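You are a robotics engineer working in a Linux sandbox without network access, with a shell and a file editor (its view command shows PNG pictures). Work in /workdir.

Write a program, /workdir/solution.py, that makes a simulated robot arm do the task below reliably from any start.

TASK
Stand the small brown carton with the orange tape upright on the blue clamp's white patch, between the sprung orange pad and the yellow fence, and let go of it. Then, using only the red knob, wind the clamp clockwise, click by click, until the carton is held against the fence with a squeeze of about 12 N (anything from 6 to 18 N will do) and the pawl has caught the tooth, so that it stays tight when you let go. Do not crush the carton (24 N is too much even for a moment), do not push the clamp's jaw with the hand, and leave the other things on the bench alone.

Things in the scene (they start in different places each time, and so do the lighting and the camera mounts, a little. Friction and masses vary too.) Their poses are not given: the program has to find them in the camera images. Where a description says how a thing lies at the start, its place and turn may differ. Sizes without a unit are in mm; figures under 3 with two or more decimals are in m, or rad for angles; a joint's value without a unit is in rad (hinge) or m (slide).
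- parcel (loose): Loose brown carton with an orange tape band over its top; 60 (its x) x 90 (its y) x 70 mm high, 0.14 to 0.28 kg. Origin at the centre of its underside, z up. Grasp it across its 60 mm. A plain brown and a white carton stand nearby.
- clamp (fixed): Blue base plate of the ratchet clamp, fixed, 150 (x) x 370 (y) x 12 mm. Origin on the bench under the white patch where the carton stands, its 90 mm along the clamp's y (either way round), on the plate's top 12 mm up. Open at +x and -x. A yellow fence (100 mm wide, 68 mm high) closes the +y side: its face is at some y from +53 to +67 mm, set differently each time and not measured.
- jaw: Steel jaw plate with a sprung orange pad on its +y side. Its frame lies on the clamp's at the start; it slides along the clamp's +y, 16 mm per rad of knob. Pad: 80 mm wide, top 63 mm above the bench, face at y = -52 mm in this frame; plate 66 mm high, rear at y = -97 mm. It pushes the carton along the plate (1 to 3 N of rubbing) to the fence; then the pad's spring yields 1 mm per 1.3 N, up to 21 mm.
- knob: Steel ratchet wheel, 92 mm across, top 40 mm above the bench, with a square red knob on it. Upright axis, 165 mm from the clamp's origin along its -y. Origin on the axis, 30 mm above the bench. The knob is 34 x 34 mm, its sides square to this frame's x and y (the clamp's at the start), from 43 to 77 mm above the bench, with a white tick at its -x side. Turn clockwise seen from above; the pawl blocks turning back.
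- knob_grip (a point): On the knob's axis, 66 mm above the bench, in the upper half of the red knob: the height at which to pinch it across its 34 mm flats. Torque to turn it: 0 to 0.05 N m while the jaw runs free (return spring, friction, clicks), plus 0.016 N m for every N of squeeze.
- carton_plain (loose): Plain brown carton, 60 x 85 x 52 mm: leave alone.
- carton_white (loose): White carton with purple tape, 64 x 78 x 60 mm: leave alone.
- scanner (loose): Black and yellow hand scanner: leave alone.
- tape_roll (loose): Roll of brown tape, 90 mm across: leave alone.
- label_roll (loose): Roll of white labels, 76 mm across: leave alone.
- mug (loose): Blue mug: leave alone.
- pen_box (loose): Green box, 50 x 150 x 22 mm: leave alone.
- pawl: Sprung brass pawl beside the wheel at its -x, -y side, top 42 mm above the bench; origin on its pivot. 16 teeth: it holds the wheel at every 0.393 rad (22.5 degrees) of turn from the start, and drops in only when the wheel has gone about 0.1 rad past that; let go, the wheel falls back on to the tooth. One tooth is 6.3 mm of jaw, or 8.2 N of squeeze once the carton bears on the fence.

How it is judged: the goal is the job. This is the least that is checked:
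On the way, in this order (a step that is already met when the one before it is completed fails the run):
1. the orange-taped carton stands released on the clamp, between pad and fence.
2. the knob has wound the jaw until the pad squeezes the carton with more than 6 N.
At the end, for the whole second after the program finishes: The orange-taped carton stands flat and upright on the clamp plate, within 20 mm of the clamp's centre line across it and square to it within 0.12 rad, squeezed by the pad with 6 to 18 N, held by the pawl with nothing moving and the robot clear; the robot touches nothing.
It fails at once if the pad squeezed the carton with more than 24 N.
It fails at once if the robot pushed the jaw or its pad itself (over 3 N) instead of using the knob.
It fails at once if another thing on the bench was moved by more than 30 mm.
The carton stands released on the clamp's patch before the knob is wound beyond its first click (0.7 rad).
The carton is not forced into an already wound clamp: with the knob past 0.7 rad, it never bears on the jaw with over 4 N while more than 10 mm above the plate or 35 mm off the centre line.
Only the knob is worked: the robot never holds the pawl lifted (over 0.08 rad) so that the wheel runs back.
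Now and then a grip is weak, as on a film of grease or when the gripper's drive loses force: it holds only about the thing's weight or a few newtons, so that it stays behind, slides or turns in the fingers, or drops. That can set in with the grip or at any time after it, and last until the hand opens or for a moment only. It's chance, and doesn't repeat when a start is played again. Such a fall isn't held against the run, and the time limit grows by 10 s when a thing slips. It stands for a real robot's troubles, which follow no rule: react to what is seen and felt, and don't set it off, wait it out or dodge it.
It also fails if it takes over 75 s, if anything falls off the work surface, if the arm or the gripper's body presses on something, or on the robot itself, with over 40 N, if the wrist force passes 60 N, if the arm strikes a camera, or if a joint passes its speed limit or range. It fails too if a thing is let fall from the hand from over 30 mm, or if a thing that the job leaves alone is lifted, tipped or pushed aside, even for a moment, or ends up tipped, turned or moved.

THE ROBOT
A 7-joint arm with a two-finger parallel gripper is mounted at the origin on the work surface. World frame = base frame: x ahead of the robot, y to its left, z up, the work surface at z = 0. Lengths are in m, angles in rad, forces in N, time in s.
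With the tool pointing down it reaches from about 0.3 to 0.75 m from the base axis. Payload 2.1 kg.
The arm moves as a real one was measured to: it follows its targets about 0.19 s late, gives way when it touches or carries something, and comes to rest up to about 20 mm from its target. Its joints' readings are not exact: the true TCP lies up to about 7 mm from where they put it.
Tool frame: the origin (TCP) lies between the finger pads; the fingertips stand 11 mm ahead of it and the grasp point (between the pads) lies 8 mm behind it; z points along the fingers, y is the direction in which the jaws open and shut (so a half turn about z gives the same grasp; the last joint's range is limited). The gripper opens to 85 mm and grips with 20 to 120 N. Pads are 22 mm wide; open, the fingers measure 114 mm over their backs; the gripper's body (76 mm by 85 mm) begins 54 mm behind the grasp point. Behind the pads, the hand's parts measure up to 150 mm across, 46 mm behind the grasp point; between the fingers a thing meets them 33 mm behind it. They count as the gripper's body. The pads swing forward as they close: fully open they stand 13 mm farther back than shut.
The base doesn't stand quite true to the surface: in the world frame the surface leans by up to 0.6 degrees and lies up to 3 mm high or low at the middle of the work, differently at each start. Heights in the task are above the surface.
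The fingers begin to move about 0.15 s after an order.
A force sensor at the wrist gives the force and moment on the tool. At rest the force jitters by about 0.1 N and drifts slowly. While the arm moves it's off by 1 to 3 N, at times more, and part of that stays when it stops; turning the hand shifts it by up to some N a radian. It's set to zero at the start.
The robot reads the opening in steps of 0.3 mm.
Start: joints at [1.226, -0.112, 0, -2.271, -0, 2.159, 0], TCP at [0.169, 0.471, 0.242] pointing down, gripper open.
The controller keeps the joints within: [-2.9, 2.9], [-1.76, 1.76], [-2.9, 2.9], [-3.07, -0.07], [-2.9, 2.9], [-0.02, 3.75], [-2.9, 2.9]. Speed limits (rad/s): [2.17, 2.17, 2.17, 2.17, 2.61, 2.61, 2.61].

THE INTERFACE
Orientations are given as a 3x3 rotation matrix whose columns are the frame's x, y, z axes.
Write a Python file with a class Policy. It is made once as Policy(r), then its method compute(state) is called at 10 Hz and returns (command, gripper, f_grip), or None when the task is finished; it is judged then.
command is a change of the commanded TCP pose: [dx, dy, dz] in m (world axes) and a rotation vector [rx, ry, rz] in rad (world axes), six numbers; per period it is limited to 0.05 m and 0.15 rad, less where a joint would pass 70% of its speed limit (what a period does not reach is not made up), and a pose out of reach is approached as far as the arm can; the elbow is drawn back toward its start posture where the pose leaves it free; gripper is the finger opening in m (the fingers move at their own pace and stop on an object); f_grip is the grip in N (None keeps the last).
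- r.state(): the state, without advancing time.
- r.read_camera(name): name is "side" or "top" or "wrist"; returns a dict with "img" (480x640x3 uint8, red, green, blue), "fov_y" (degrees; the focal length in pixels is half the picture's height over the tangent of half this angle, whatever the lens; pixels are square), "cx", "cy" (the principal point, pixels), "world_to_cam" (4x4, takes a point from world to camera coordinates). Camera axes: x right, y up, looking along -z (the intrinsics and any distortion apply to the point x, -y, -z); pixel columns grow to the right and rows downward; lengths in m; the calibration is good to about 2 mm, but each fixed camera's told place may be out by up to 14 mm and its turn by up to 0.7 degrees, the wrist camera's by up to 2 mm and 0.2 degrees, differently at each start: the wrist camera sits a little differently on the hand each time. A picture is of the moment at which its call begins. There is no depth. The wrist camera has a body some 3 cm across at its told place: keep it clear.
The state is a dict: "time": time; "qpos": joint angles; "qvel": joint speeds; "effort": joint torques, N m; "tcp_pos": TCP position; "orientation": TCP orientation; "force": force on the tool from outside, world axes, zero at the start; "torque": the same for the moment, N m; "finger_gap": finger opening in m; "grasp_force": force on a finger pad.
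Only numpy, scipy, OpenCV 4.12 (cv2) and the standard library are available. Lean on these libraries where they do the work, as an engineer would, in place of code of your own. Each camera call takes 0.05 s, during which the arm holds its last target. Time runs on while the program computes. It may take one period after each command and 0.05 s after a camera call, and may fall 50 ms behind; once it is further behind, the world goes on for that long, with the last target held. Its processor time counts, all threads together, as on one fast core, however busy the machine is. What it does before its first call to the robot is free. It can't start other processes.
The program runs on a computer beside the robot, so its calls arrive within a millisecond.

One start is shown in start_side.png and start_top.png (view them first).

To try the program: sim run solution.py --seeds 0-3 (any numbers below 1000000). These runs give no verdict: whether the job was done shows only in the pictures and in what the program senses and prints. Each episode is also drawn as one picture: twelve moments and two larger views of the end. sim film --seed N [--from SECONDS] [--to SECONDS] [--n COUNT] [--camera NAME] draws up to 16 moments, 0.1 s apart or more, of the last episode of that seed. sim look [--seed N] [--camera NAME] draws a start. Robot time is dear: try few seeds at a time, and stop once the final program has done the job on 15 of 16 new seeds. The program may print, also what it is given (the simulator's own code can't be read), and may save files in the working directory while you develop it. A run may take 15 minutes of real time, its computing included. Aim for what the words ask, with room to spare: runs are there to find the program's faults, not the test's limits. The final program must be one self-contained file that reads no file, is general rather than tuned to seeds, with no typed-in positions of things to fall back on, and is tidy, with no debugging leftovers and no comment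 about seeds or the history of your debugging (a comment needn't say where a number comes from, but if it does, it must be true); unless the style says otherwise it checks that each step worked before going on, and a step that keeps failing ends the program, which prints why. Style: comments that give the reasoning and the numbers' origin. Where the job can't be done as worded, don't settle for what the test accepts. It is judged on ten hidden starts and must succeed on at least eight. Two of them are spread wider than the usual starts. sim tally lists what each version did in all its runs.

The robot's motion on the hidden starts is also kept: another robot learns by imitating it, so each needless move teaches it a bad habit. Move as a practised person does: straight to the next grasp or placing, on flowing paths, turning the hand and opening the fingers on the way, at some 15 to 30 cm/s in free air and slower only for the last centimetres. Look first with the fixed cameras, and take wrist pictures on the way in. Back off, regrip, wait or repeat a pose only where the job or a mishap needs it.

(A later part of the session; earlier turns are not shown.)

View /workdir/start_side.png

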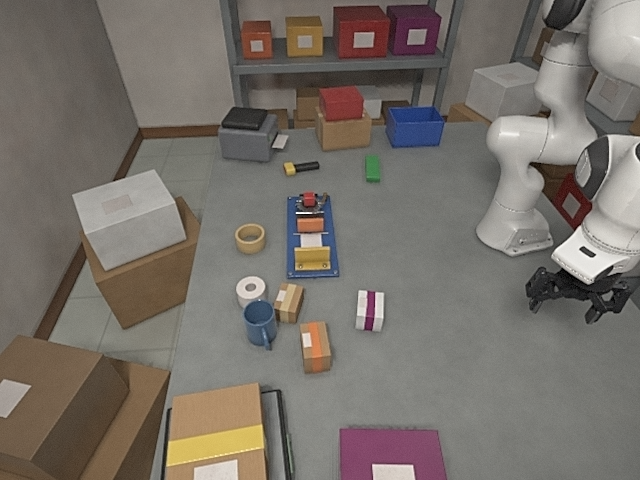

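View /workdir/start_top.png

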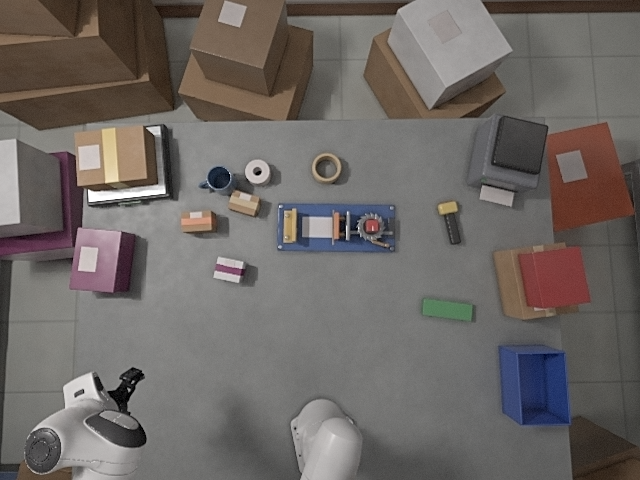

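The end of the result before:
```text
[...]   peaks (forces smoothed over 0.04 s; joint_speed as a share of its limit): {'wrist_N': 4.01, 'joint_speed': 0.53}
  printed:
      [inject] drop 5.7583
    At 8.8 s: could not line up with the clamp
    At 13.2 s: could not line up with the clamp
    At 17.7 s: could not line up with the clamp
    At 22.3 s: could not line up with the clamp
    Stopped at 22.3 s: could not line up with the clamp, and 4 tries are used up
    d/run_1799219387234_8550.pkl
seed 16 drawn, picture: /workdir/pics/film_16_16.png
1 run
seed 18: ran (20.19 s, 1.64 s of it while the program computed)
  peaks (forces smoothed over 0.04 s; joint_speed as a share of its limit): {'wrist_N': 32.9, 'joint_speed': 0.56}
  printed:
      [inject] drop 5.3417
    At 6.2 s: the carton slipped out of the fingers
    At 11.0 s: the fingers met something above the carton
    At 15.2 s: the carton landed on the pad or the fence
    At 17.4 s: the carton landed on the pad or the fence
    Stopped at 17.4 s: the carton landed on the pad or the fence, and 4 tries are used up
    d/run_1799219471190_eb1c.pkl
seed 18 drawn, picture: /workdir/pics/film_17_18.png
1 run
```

```bash
cd /workdir; python3 show.py -2 p 5.5 9; cp m.png m1.png; python3 show.py -1 p 5.2 15.5; cp m.png m2.png; python3 show.py -2 sf 5.6 7.3 | cut -c1-160;  python3 show.py -1 s 5.2 16 | cut -c1-160
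```

View /workdir/m1.png

View /workdir/m2.png

```text
 5.61 place_carton            509.8   55.2  142.0 -0.222 |e -23.6  21.2   2.5 -112.4 |tr   -0   -8    5   10 |F  -0.8  -1.2  -1.1 Tz  0.001 gap 59.6 gf 22.3  c3
 5.76 place_carton            518.1   40.6  139.0 -0.173 |e -21.9  19.5   1.7 -107.4 |tr    4  -11    4   30 |F   0.2  -1.1  -0.6 Tz  0.001 gap 59.6 gf 22.3  c3
 5.91 place_carton            520.8   33.8  134.4 -0.147 |e -20.0  16.4   1.5 -92.3 |tr   14  -19    4   75 |F   0.0  -0.9  -1.1 Tz -0.002 gap 59.6 gf 22.3  c40
 6.06 place_carton            524.1   31.7  131.1 -0.120 |e -15.8  14.4   3.0 -64.6 |tr   18  -23    3   87 |F  -0.5   0.5  -0.3 Tz -0.010 gap 62.9 gf  0.0  c68
 6.21 place_carton            530.8   28.1  129.3 -0.088 |e  -8.5  10.8   4.2 -30.9 |tr   20  -27    2   93 |F  -1.8   1.0   1.0 Tz -0.038 gap 62.9 gf  0.8  c71
 6.36 place_carton            535.4   23.6  127.4 -0.070 |e  -3.5   6.0   2.9 -13.5 |tr   20  -28    1   95 |F  -0.7   1.0   1.2 Tz -0.032 gap 62.9 gf  0.7  c80
 6.51 place_carton            537.7   21.6  127.4 -0.054 |e  -1.1   4.4   3.3   3.1 |tr   20  -28    1   93 |F  -0.8   1.5   1.8 Tz -0.069 gap 58.6 gf 21.1  c40
 6.66 place_carton            537.8   23.8  129.9 -0.029 |e  -1.6   0.8   0.7  25.6 |tr   20  -28    1   92 |F   0.4   1.0  -1.5 Tz -0.015 gap 58.6 gf 21.6  c78
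 6.81 place_carton            537.9   36.9  137.9 -0.017 |e  -3.1  -7.5  -7.8  28.5 |tr   20  -28    1   89 |F   1.0  -1.4  -1.2 Tz -0.031 gap 58.6 gf 22.2  c42
 6.96 place_carton            537.3   50.9  145.8 -0.011 |e  -3.3  -0.3  -5.7  33.8 |tr   22  -29    3   69 |F   1.1   0.7   0.5 Tz  0.013 gap 58.6 gf 22.0  c42
 7.11 place_carton            537.5   57.7  148.2 -0.014 |e  -3.0   5.0  -6.3  31.4 |tr   23  -30    5   61 |F  -0.7   1.1  -1.2 Tz -0.042 gap 58.6 gf 22.0  c38
 7.26 place_carton            542.0   58.8  146.5 -0.027 |e   0.9   5.0  -8.7  16.4 |tr   22  -30    9   58 |F   0.1   0.6  -2.0 Tz -0.001 gap 58.6 gf 21.9  c45
28 5.61 held True     1.3    -2.9   -44.7    -0.6     1.4     0.7 |  0.2  0.3  0.6  3.7  3.5  6.6
28 5.61 clamp True   541.3    13.5     4.4   -56.5    -3.6    -6.4    53.0     1.4 |  0.2  0.3  0.7  3.8  4.8  4.5  0.3  4.9
29 5.76 held True     1.3    -3.0   -44.7    -0.5     1.3    -0.3 |  0.2  0.3  0.6  3.6  3.5  6.5
29 5.76 clamp True   540.6    13.2     4.0   -57.6    -4.7    -9.1    53.0     1.4 |  0.2  0.3  0.6  3.6  4.4  4.1  0.3  4.9
30 5.91 held True     1.3    -3.1   -44.8    -0.8     1.2    -2.3 |  0.2  0.3  0.5  3.6  3.4  6.3
30 5.91 clamp True   540.3    13.5     3.8   -57.1    -4.7    -9.6    52.9     1.4 |  0.3  0.4  0.6  3.9  4.4  4.4  0.3  4.9
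31 6.06 held False     1.3    -3.1   -44.8    -0.8     1.2    -2.3 |  0.6  1.0  2.1  4.7  4.0 16.3
31 6.06 held False     1.3   -16.2   -71.9    -0.8     1.2  -302.3 |  2.0  6.0  6.0 20.0 10.0 100.0
31 6.06 clamp True   540.3    13.5     3.4   -58.0    -4.7   -10.5    52.9     1.4 |  0.2  0.4  0.6  3.8  4.4  4.6  0.3  4.9
32 6.21 held False     1.3    -3.1   -44.8    -0.8     1.2    -2.3 |  0.7  1.4  2.9  5.6  4.4 22.1
32 6.21 held False     1.3    -9.8   -73.8    -0.8     1.2  -152.3 |  2.0  6.0  6.0 20.0 10.0 100.0
32 6.21 clamp True   540.0    11.2     2.9   -58.5    -5.0   -12.3    52.9     1.7 |  0.2  0.4  0.5  3.3  4.4  4.7  0.3  4.9
33 6.36 held False     1.3    -3.1   -44.8    -0.8     1.2    -2.3 |  0.9  1.8  3.5  6.3  4.9 26.7
33 6.36 held True    -0.7    16.4   -78.9    -9.1     0.4   681.1 |  0.6  0.5  0.7  4.8  9.1 15.0
33 6.36 clamp True   539.8    11.6     2.9   -58.3    -5.8   -13.0    53.0     1.6 |  0.2  0.2  0.4  2.9  4.2  2.8  0.3  4.9
34 6.51 held True     0.5    17.1   -79.9    -8.9     3.3   701.4 |  0.6  0.6  1.0  3.6  9.1 12.3
34 6.51 clamp True   539.6    11.1     3.1   -58.4    -6.5   -12.1    53.1     1.1 |  0.2  0.2  0.4  3.0  4.2  2.5  0.3  4.9
35 6.66 held False     0.5    17.1   -79.9    -8.9     3.3   701.4 |  0.8  1.2  2.2  4.7  9.3 19.4
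35 6.66 held True     0.7     4.7   -85.8    -9.4     2.0   522.3 |  0.7  1.3  1.6  8.1  9.2 30.1
35 6.66 clamp True   540.0    12.2     3.0   -58.7    -6.8   -12.8    53.3     0.7 |  0.2  0.3  0.5  3.3  4.1  2.5  0.2  4.9
36 6.81 held True     0.8     6.7   -86.0   -12.5     0.7   540.0 |  0.6  0.9  1.4  6.0  9.2 21.9
36 6.81 clamp True   540.8    13.6     2.6   -57.8    -7.8   -14.2    53.3     0.6 |  0.2  0.2  0.4  2.8  4.0  2.4  0.2  4.9
37 6.96 held True     0.8     6.4   -85.9   -13.2    -0.5   541.7 |  0.6  0.9  1.3  5.0  9.2 19.6
37 6.96 clamp True   541.6    13.8     2.8   -56.9    -8.4   -14.1    53.3     0.6 |  0.2  0.2  0.5  2.7  4.1  2.6  0.2  4.9
38 7.11 held True     0.9     7.4   -85.8   -10.0    -1.0   558.2 |  0.6  0.6  0.8  3.9  9.2  8.7
38 7.11 clamp True   542.3    14.3     3.2   -56.5    -8.2   -14.1    53.3     0.6 |  0.2  0.4  0.6  2.5  4.4  3.1  0.2  4.9
39 7.26 held True     1.0     7.8   -86.8    -7.6    -1.4   561.3 |  0.6  0.7  0.9  3.6  9.3  8.6
39 7.26 clamp True   542.5    14.4     3.2   -56.5    -8.3   -14.1    53.4     0.7 |  0.3  0.4  0.7  2.8  4.7  3.5  0.2  4.9
 5.34 place_carton            506.2   45.4  134.8 -0.581 |e   6.3   3.0  -5.8 -62.1 |tr   -2   -4    4  -12 |F   1.2  -0.5  -0.4 Tz -0.024 gap 59.6 gf 22.6  c34
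 5.49 place_carton            499.3    3.8  136.2 -0.480 |e   5.0   4.3  -4.6 -68.1 |tr   -2   -4    4  -12 |F  -0.6   0.1  -1.7 Tz -0.028 gap 59.6 gf 22.6  c53
 5.64 place_carton            494.0  -34.0  138.2 -0.384 |e   3.9   4.9  -3.4 -68.9 |tr   -2   -4    4  -11 |F   0.3  -1.0  -0.4 Tz -0.010 gap 62.9 gf  0.0  c94
 5.79 place_carton            489.5  -65.1  139.0 -0.306 |e   2.3   3.4  -0.9 -67.7 |tr   -3   -4    4   -9 |F  -0.5  -1.9  -0.7 Tz -0.001 gap 62.9 gf  0.0  c10
 5.99 place_carton            485.3  -87.0  138.8 -0.246 |e   1.1   0.9  -2.6 -48.5 |tr   -3   -2    5    9 |F  -0.6  -1.2  -0.2 Tz  0.010 gap 62.9 gf  0.0  c77
 6.14 find_carton_again/let_  485.3  -93.1  142.5 -0.210 |e   1.3  -9.2  -8.3 -31.3 |tr   -4    1    7    3 |F  -0.2  -1.1  -0.1 Tz  0.007 gap 49.9 gf  0.0  c10
 6.29 find_carton_again/let_  483.8  -89.0  145.3 -0.195 |e  -0.2  -5.1  -5.5 -16.4 |tr   -3    1    8   -3 |F  -0.3  -0.1  -0.3 Tz  0.021 gap 27.2 gf  0.0  c0
 6.39 find_carton_again/let_  480.4  -82.3  147.4 -0.179 |e  -3.7   1.6  -3.4  -0.4 |tr   -0   -2    8   -9 |F  -1.2  -0.7  -0.3 Tz  0.021 gap 25.6 gf  0.0  c0
 6.49 find_carton_again/let_  477.0  -74.7  150.3 -0.172 |e  -7.0   9.2  -0.5   6.3 |tr    3   -7    8  -11 |F  -0.5   0.8   0.7 Tz -0.013 gap 40.5 gf  0.0  c0
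 6.59 find_carton_again/let_  476.9  -69.1  152.3 -0.173 |e  -7.1  14.7   1.5   5.2 |tr    5  -12    7  -12 |F  -0.1   1.3  -0.2 Tz -0.032 gap 55.4 gf  0.0  c1
 6.69 find_carton_again       479.0  -71.0  153.5 -0.177 |e  -5.1  12.8   2.7   1.5 |tr    5  -15    6  -11 |F  -0.3   0.5   1.2 Tz  0.008 gap 69.7 gf  0.0  c0
 6.79 pick_carton/close_in    484.2  -85.5  153.1 -0.189 |e   0.1  -1.7   2.3 -10.3 |tr    5  -12    4   -4 |F   0.4   0.5   0.2 Tz  0.011 gap 76.1 gf  0.0  c18
 7.04 pick_carton/close_in    484.9  -88.3  151.4 -0.191 |e   0.9  -4.5   0.6 -12.7 |tr    4  -11    5   -0 |F  -0.3  -0.6  -0.4 Tz  0.027 gap 76.1 gf  0.0  c21
 7.19 pick_carton/close_in    483.6  -89.5  150.2 -0.187 |e   1.7  -3.3  -0.7 -20.4 |tr    4  -11    5    1 |F   0.1   0.1  -0.0 Tz  0.030 gap 76.1 gf  0.0  c26
 7.34 pick_carton/close_in    482.5  -93.4  144.5 -0.160 |e   8.8   2.2  -1.7 -40.4 |tr    4  -11    5    3 |F   1.2  -0.0  -0.3 Tz  0.027 gap 76.1 gf  0.0  c51
 7.49 pick_carton/close_in    478.0 -104.3  135.9 -0.138 |e  12.4   0.4   1.5 -62.7 |tr   -0  -10    5   15 |F   0.8  -0.7   0.7 Tz  0.029 gap 76.1 gf  0.0  c47
 7.64 pick_carton/close_in    477.2 -110.3  124.8 -0.124 |e  11.8  -4.6   5.7 -48.0 |tr   -3   -8    5   26 |F   0.1  -1.2   0.8 Tz  0.030 gap 76.1 gf  0.0  c33
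 7.79 pick_carton/close_in    477.8 -109.4  110.8 -0.132 |e   7.9  -6.5   5.8 -24.0 |tr   -6   -6    4   35 |F   0.7  -1.3   0.2 Tz  0.009 gap 76.1 gf  0.0  c40
 7.94 pick_carton/close_in    476.5 -106.3  109.7 -0.132 |e   5.4  -4.2  11.8 -14.5 |tr   -8   -5   -1   40 |F  -0.0  -2.2   4.0 Tz  0.031 gap 76.1 gf  1.5  c45
 8.09 pick_carton/close_in    474.4 -105.0  110.6 -0.129 |e   3.3  -3.0  13.1 -11.2 |tr   -9   -4   -6   43 |F  -0.4  -2.3   6.4 Tz  0.028 gap 76.1 gf  3.3  c24
 8.24 pick_carton/close_in    473.8 -105.1  111.1 -0.125 |e   2.7  -3.1  13.6  -7.5 |tr  -10   -3  -11   45 |F  -0.5  -2.5  10.1 Tz -0.014 gap 76.1 gf  5.0  c33
 8.39 pick_carton/close_in    474.8 -105.2  111.4 -0.121 |e   3.7  -3.1  13.9  -3.1 |tr  -11   -2  -17   45 |F  -0.2  -3.8  12.5 Tz -0.001 gap 76.1 gf  6.4  c23
 8.54 pick_carton/close_in    475.2 -105.1  111.4 -0.118 |e   4.1  -3.1  13.9  -0.2 |tr  -13   -1  -22   45 |F  -0.3  -4.2  15.3 Tz -0.004 gap 76.1 gf  7.6  c27
 8.69 pick_carton/close_in    475.2 -105.1  111.3 -0.116 |e   4.1  -3.0  13.8   1.1 |tr  -14    1  -27   44 |F  -1.0  -4.9  18.0 Tz -0.021 gap 76.1 gf  8.9  c22
 8.84 pick_carton/close_in    475.1 -105.0  111.2 -0.116 |e   4.0  -2.9  13.7   1.6 |tr  -16    2  -30   44 |F  -0.7  -5.5  20.6 Tz -0.009 gap 76.1 gf 10.2  c21
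 8.99 pick_carton/close_in    475.0 -104.9  111.1 -0.115 |e   3.9  -2.9  13.6   1.9 |tr  -17    3  -30   43 |F  -1.0  -6.2  23.0 Tz -0.007 gap 76.1 gf 11.3  c40
 9.14 pick_carton/close_in    475.0 -104.9  111.1 -0.115 |e   3.9  -2.8  13.6   1.9 |tr  -19    4  -30   42 |F  -1.4  -6.5  24.3 Tz -0.002 gap 76.1 gf 12.1  c31
 9.29 pick_carton/close_in    475.0 -104.9  111.1 -0.115 |e   3.9  -2.8  13.6   1.9 |tr  -20    5  -30   41 |F  -1.2  -6.8  24.6 Tz -0.003 gap 76.1 gf 12.3  c28
 9.44 pick_carton/close_in    475.0 -104.8  111.0 -0.115 |e   3.9  -2.7  13.6   2.0 |tr  -22    6  -30   41 |F  -1.6  -7.4  25.3 Tz -0.012 gap 76.1 gf 12.5  c32
 9.59 pick_carton/close_in    474.9 -104.8  111.0 -0.115 |e   3.8  -2.7  13.5   2.7 |tr  -23    7  -30   39 |F  -1.6  -7.8  25.5 Tz -0.003 gap 76.1 gf 12.7  c23
 9.74 pick_carton/close_in    473.0 -104.0  110.8 -0.105 |e   2.8  -1.8   9.1  16.6 |tr  -24    7  -30   30 |F  -1.5  -7.1  24.7 Tz -0.031 gap 76.1 gf 12.3  c19
 9.89 pick_carton/straddle    465.0 -100.6  109.0 -0.109 |e  -2.6   2.2  -5.4  23.7 |tr  -21    5  -29   22 |F  -2.0  -4.5  17.6 Tz  0.022 gap 76.1 gf  8.3  c19
10.04 pick_carton/straddle    458.7  -96.2  106.6 -0.119 |e  -8.2   6.8 -11.3  17.5 |tr  -17    2  -25   18 |F  -2.3  -3.6  14.4 Tz  0.049 gap 76.1 gf  7.2  c21
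10.19 pick_carton/straddle    456.0  -95.4  105.4 -0.127 |e -10.9   7.6  -8.9   9.6 |tr  -12   -1  -25   16 |F  -4.5  -3.2  17.5 Tz  0.057 gap 76.1 gf  8.9  c18
10.34 pick_carton/straddle/w  455.6  -95.9  105.1 -0.131 |e -11.3   7.0  21.2   5.7 |tr   -9   -3  -26   15 |F  -6.6  -1.0  23.6 Tz  0.022 gap 76.1 gf 12.3  c0
10.44 pick_carton/straddle/w  458.6  -96.6  106.2 -0.132 |e  -8.3   6.3  22.2   4.3 |tr   -8   -4  -30   14 |F  -8.4  -0.1  34.2 Tz  0.007 gap 76.1 gf 17.4  c0
10.54 pick_carton/straddle/w  464.4  -97.6  108.6 -0.134 |e  -2.5   5.3  24.6   2.1 |tr   -9   -6  -30   14 |F  -3.4  -0.0  26.2 Tz -0.017 gap 76.1 gf 13.1  c0
10.64 pick_carton/straddle/w  467.1  -98.1  109.8 -0.137 |e   0.2   4.9  19.4  -1.0 |tr   -9   -7  -30   15 |F  -2.1  -0.1  19.4 Tz -0.023 gap 76.1 gf  9.7  c0
10.74 pick_carton/straddle/w  467.4  -98.4  110.3 -0.140 |e   0.5   4.5   4.3  -3.4 |tr   -9   -8  -30   17 |F  -0.7   0.7   9.9 Tz -0.033 gap 76.1 gf  5.0  c0
10.84 pick_carton/straddle/w  465.5  -98.2  110.2 -0.139 |e  -1.4   4.8 -14.7  -2.8 |tr   -8  -10  -29   17 |F   0.6   0.8   1.1 Tz -0.002 gap 76.1 gf  0.5  c0
10.94 pick_carton/straddle/w  462.3  -98.4  109.8 -0.137 |e  -4.6   4.5 -30.1  -0.5 |tr   -6  -11  -27   17 |F   0.3  -0.0  -0.8 Tz  0.015 gap 76.1 gf  0.0  c0
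11.04 find_carton_again       461.4  -99.8  110.9 -0.138 |e  -5.5   3.1 -34.3  -2.1 |tr   -4  -12   -7   18 |F   0.4  -0.2  -0.5 Tz  0.008 gap 76.1 gf  0.0  c0
11.14 find_carton_again/rise  463.1 -102.2  114.8 -0.142 |e  -3.8   0.7 -30.4  -6.2 |tr   -3  -11    0   22 |F   0.2  -0.3  -0.8 Tz -0.002 gap 76.1 gf  0.0  c18
11.29 find_carton_again/rise  465.5 -102.9  122.9 -0.142 |e  -1.4   0.1 -22.2  -5.7 |tr   -4  -11    5   23 |F   0.8  -0.3   0.3 Tz  0.000 gap 76.1 gf  0.0  c0
11.39 find_carton_again/rise  467.9 -102.9  133.1 -0.141 |e   1.0  -0.0 -12.0  -5.0 |tr   -5  -11    6   24 |F  -0.3  -0.8   0.6 Tz  0.001 gap 76.1 gf  0.0  c0
11.49 find_carton_again/rise  469.0 -102.6  142.5 -0.140 |e   2.1   0.3  -3.5  -3.8 |tr   -5  -12    5   25 |F   0.5   0.1   0.5 Tz  0.003 gap 76.1 gf  0.0  c0
11.59 pick_carton/close_in    468.2 -102.6  154.1 -0.138 |e   1.3   0.3   4.1  -1.6 |tr   -6  -12    1   25 |F   0.5   0.6   1.1 Tz  0.009 gap 76.1 gf  0.0  c35
11.84 pick_carton/close_in    467.4 -102.6  153.9 -0.138 |e   0.5   0.3   3.9  -1.3 |tr   -6  -12    1   25 |F  -0.1  -0.4   0.0 Tz  0.010 gap 76.1 gf  0.0  c25
11.99 pick_carton/close_in    464.5 -100.1  152.5 -0.140 |e  -3.9   0.6   2.5   4.8 |tr   -5  -12    0   24 |F   0.6  -0.5   0.3 Tz  0.014 gap 76.1 gf  0.0  c31
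12.14 pick_carton/close_in    463.5  -92.4  150.8 -0.161 |e -10.5  -0.1   5.4  17.6 |tr   -4  -12    0   23 |F  -0.1  -0.3  -0.0 Tz  0.021 gap 76.1 gf  0.0  c22
12.29 pick_carton/close_in    468.0  -85.2  146.5 -0.176 |e -10.6  -0.9   8.6  26.2 |tr   -0  -13   -2   15 |F  -0.3  -0.5  -0.0 Tz -0.008 gap 76.1 gf  0.0  c14
12.44 pick_carton/straddle    471.5  -83.4  139.7 -0.167 |e  -5.3   0.1   4.0   9.9 |tr    1  -13   -2   11 |F  -0.2   0.2   0.5 Tz  0.004 gap 76.1 gf  0.0  c22
12.59 pick_carton/straddle    471.4  -83.6  131.0 -0.163 |e  -4.8   0.1   3.9   2.7 |tr    3  -13   -2   11 |F   0.4  -0.3  -0.8 Tz  0.004 gap 76.1 gf  0.0  c20
12.74 pick_carton/straddle    470.9  -84.2  122.6 -0.164 |e  -5.5  -0.4   3.6   0.5 |tr    5  -12   -3   11 |F  -0.6  -0.3  -0.7 Tz  0.004 gap 76.1 gf  0.0  c18
12.89 pick_carton/straddle    473.6  -84.4  114.0 -0.163 |e  -2.9  -0.9   4.5  -0.9 |tr    5  -12   -3   11 |F   0.2  -0.8  -0.1 Tz  0.009 gap 76.1 gf  0.0  c18
13.04 pick_carton/straddle    476.3  -84.5  106.7 -0.163 |e  -0.1  -1.1   6.1  -1.6 |tr    5  -12   -3   12 |F  -0.4  -0.7   0.4 Tz  0.003 gap 76.1 gf  0.0  c0
13.14 pick_carton/straddle    478.3  -84.3   98.6 -0.162 |e   1.9  -1.2   6.7  -1.7 |tr    4  -11   -4   13 |F  -0.3  -0.5   0.4 Tz  0.004 gap 76.1 gf  0.0  c1
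13.24 pick_carton/straddle    479.5  -84.1   90.1 -0.161 |e   3.1  -1.1   5.4  -1.2 |tr    2  -11   -4   13 |F   0.9  -0.6  -0.1 Tz  0.008 gap 76.1 gf  0.0  c0
13.34 pick_carton/grip/wait   479.7  -83.9   83.8 -0.160 |e   3.3  -1.0   2.9  -1.2 |tr    1  -11   -4   13 |F   0.3  -0.2  -0.3 Tz  0.010 gap 76.1 gf  0.0  c0
13.44 pick_carton/grip/wait   479.6  -83.8   80.7 -0.159 |e   3.2  -0.9   0.4  -1.3 |tr    0  -10   -4   13 |F   0.3   0.1  -0.6 Tz  0.010 gap 76.1 gf  0.0  c0
13.54 pick_carton/grip/wait   479.5  -83.6   80.0 -0.159 |e   3.1  -0.7  -0.3  -1.2 |tr   -0  -10   -4   14 |F   0.1  -0.4   0.1 Tz  0.005 gap 70.3 gf  0.0  c0
13.64 lift_carton             479.4  -83.5   79.9 -0.159 |e   3.0  -0.6  -0.4  -1.2 |tr   -1  -10   -3   14 |F   0.0  -0.4   0.1 Tz  0.030 gap 59.6 gf 22.3  c0
13.74 lift_carton             479.4  -83.5   79.8 -0.159 |e   3.0  -0.6  -0.5  -1.3 |tr   -2  -10   -3   15 |F  -0.8  -0.1   2.3 Tz -0.004 gap 59.6 gf 22.6  c22
13.89 lift_carton             479.4  -83.6   80.1 -0.160 |e   3.0  -0.7  -2.8  -1.6 |tr   -4  -10   -3   15 |F  -0.2  -0.1  -0.0 Tz  0.010 gap 59.6 gf 22.4  c19
14.04 lift_carton             480.8  -83.8   84.4 -0.161 |e   4.4  -0.9  -9.8  -2.6 |tr   -6   -9   -2   17 |F  -0.3  -0.1  -2.0 Tz  0.000 gap 59.6 gf 22.3  c18
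14.19 place_carton            482.2  -84.0   97.4 -0.162 |e   5.8  -1.1 -13.6  -4.1 |tr   -8   -9   -2   19 |F   0.3  -1.1  -2.1 Tz  0.009 gap 59.6 gf 22.3  c24
14.34 place_carton            479.1  -83.7  121.1 -0.165 |e   2.7  -0.9 -11.0  -6.7 |tr   -9   -8   -1   22 |F  -0.1  -0.3  -0.8 Tz  0.009 gap 59.6 gf 22.3  c90
14.54 place_carton            477.3  -83.4  133.3 -0.172 |e   0.4   0.4  -6.8 -11.4 |tr   -9   -9   -0   27 |F   0.5  -0.8   0.5 Tz  0.019 gap 59.6 gf 22.3  c47
14.69 place_carton            475.6  -83.3  133.8 -0.184 |e  -3.4   2.2  -1.1 -13.0 |tr   -7   -9   -0   32 |F  -0.1  -0.3  -1.6 Tz  0.011 gap 59.6 gf 22.3  c44
14.84 place_carton            472.3  -84.4  126.4 -0.189 |e  -9.0   2.1   6.4  -7.9 |tr   -2  -10   -0   35 |F   0.1  -0.1  -0.3 Tz  0.006 gap 59.6 gf 22.3  c37
14.99 place_carton            471.0  -85.4  109.7 -0.188 |e -10.7   1.5  10.9  -4.4 |tr    2  -11   -1   36 |F  -0.2  -0.4  -1.0 Tz  0.003 gap 59.6 gf 22.3  c49
15.14 place_carton            472.5  -85.9   94.9 -0.187 |e  -9.2   1.2  10.6  -2.8 |tr    4  -11   -1   37 |F   0.7  -0.1  -1.8 Tz  0.002 gap 59.6 gf 22.3  c0
15.24 lift_carton             473.9  -86.1   80.2 -0.186 |e  -7.6   0.7  23.4  -1.8 |tr    6  -11   -4   37 |F  -3.7   4.3  12.3 Tz -0.017 gap 59.6 gf 24.4  c0
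15.34 lift_carton             478.6  -86.4   78.5 -0.186 |e  -2.9   0.5  21.7  -1.8 |tr    6  -11  -10   38 |F  -0.6  -0.1   4.4 Tz -0.007 gap 59.6 gf 24.2  c23
15.49 lift_carton             479.2  -86.5   78.6 -0.186 |e  -2.3   0.4  18.3  -1.6 |tr    7  -11  -11   38 |F  -4.5   1.0  11.9 Tz -0.048 gap 59.6 gf 24.4  c26
15.64 lift_carton             480.6  -86.9   79.1 -0.185 |e  -1.0  -0.1   3.1  -0.8 |tr    7  -11  -11   38 |F  -1.2   0.4   2.3 Tz -0.032 gap 59.6 gf 23.7  c27
15.79 lift_carton             485.9  -88.2   83.7 -0.184 |e   4.4  -1.4 -15.6  -0.1 |tr    3  -10  -10   38 |F   0.4  -0.3  -2.1 Tz -0.000 gap 59.6 gf 23.4  c26
15.94 place_carton            490.2  -88.9   97.9 -0.184 |e   8.7  -2.1 -24.4  -0.2 |tr   -1   -9  -10   39 |F   0.6  -0.3  -1.8 Tz  0.001 gap 59.6 gf 23.4  c20
```

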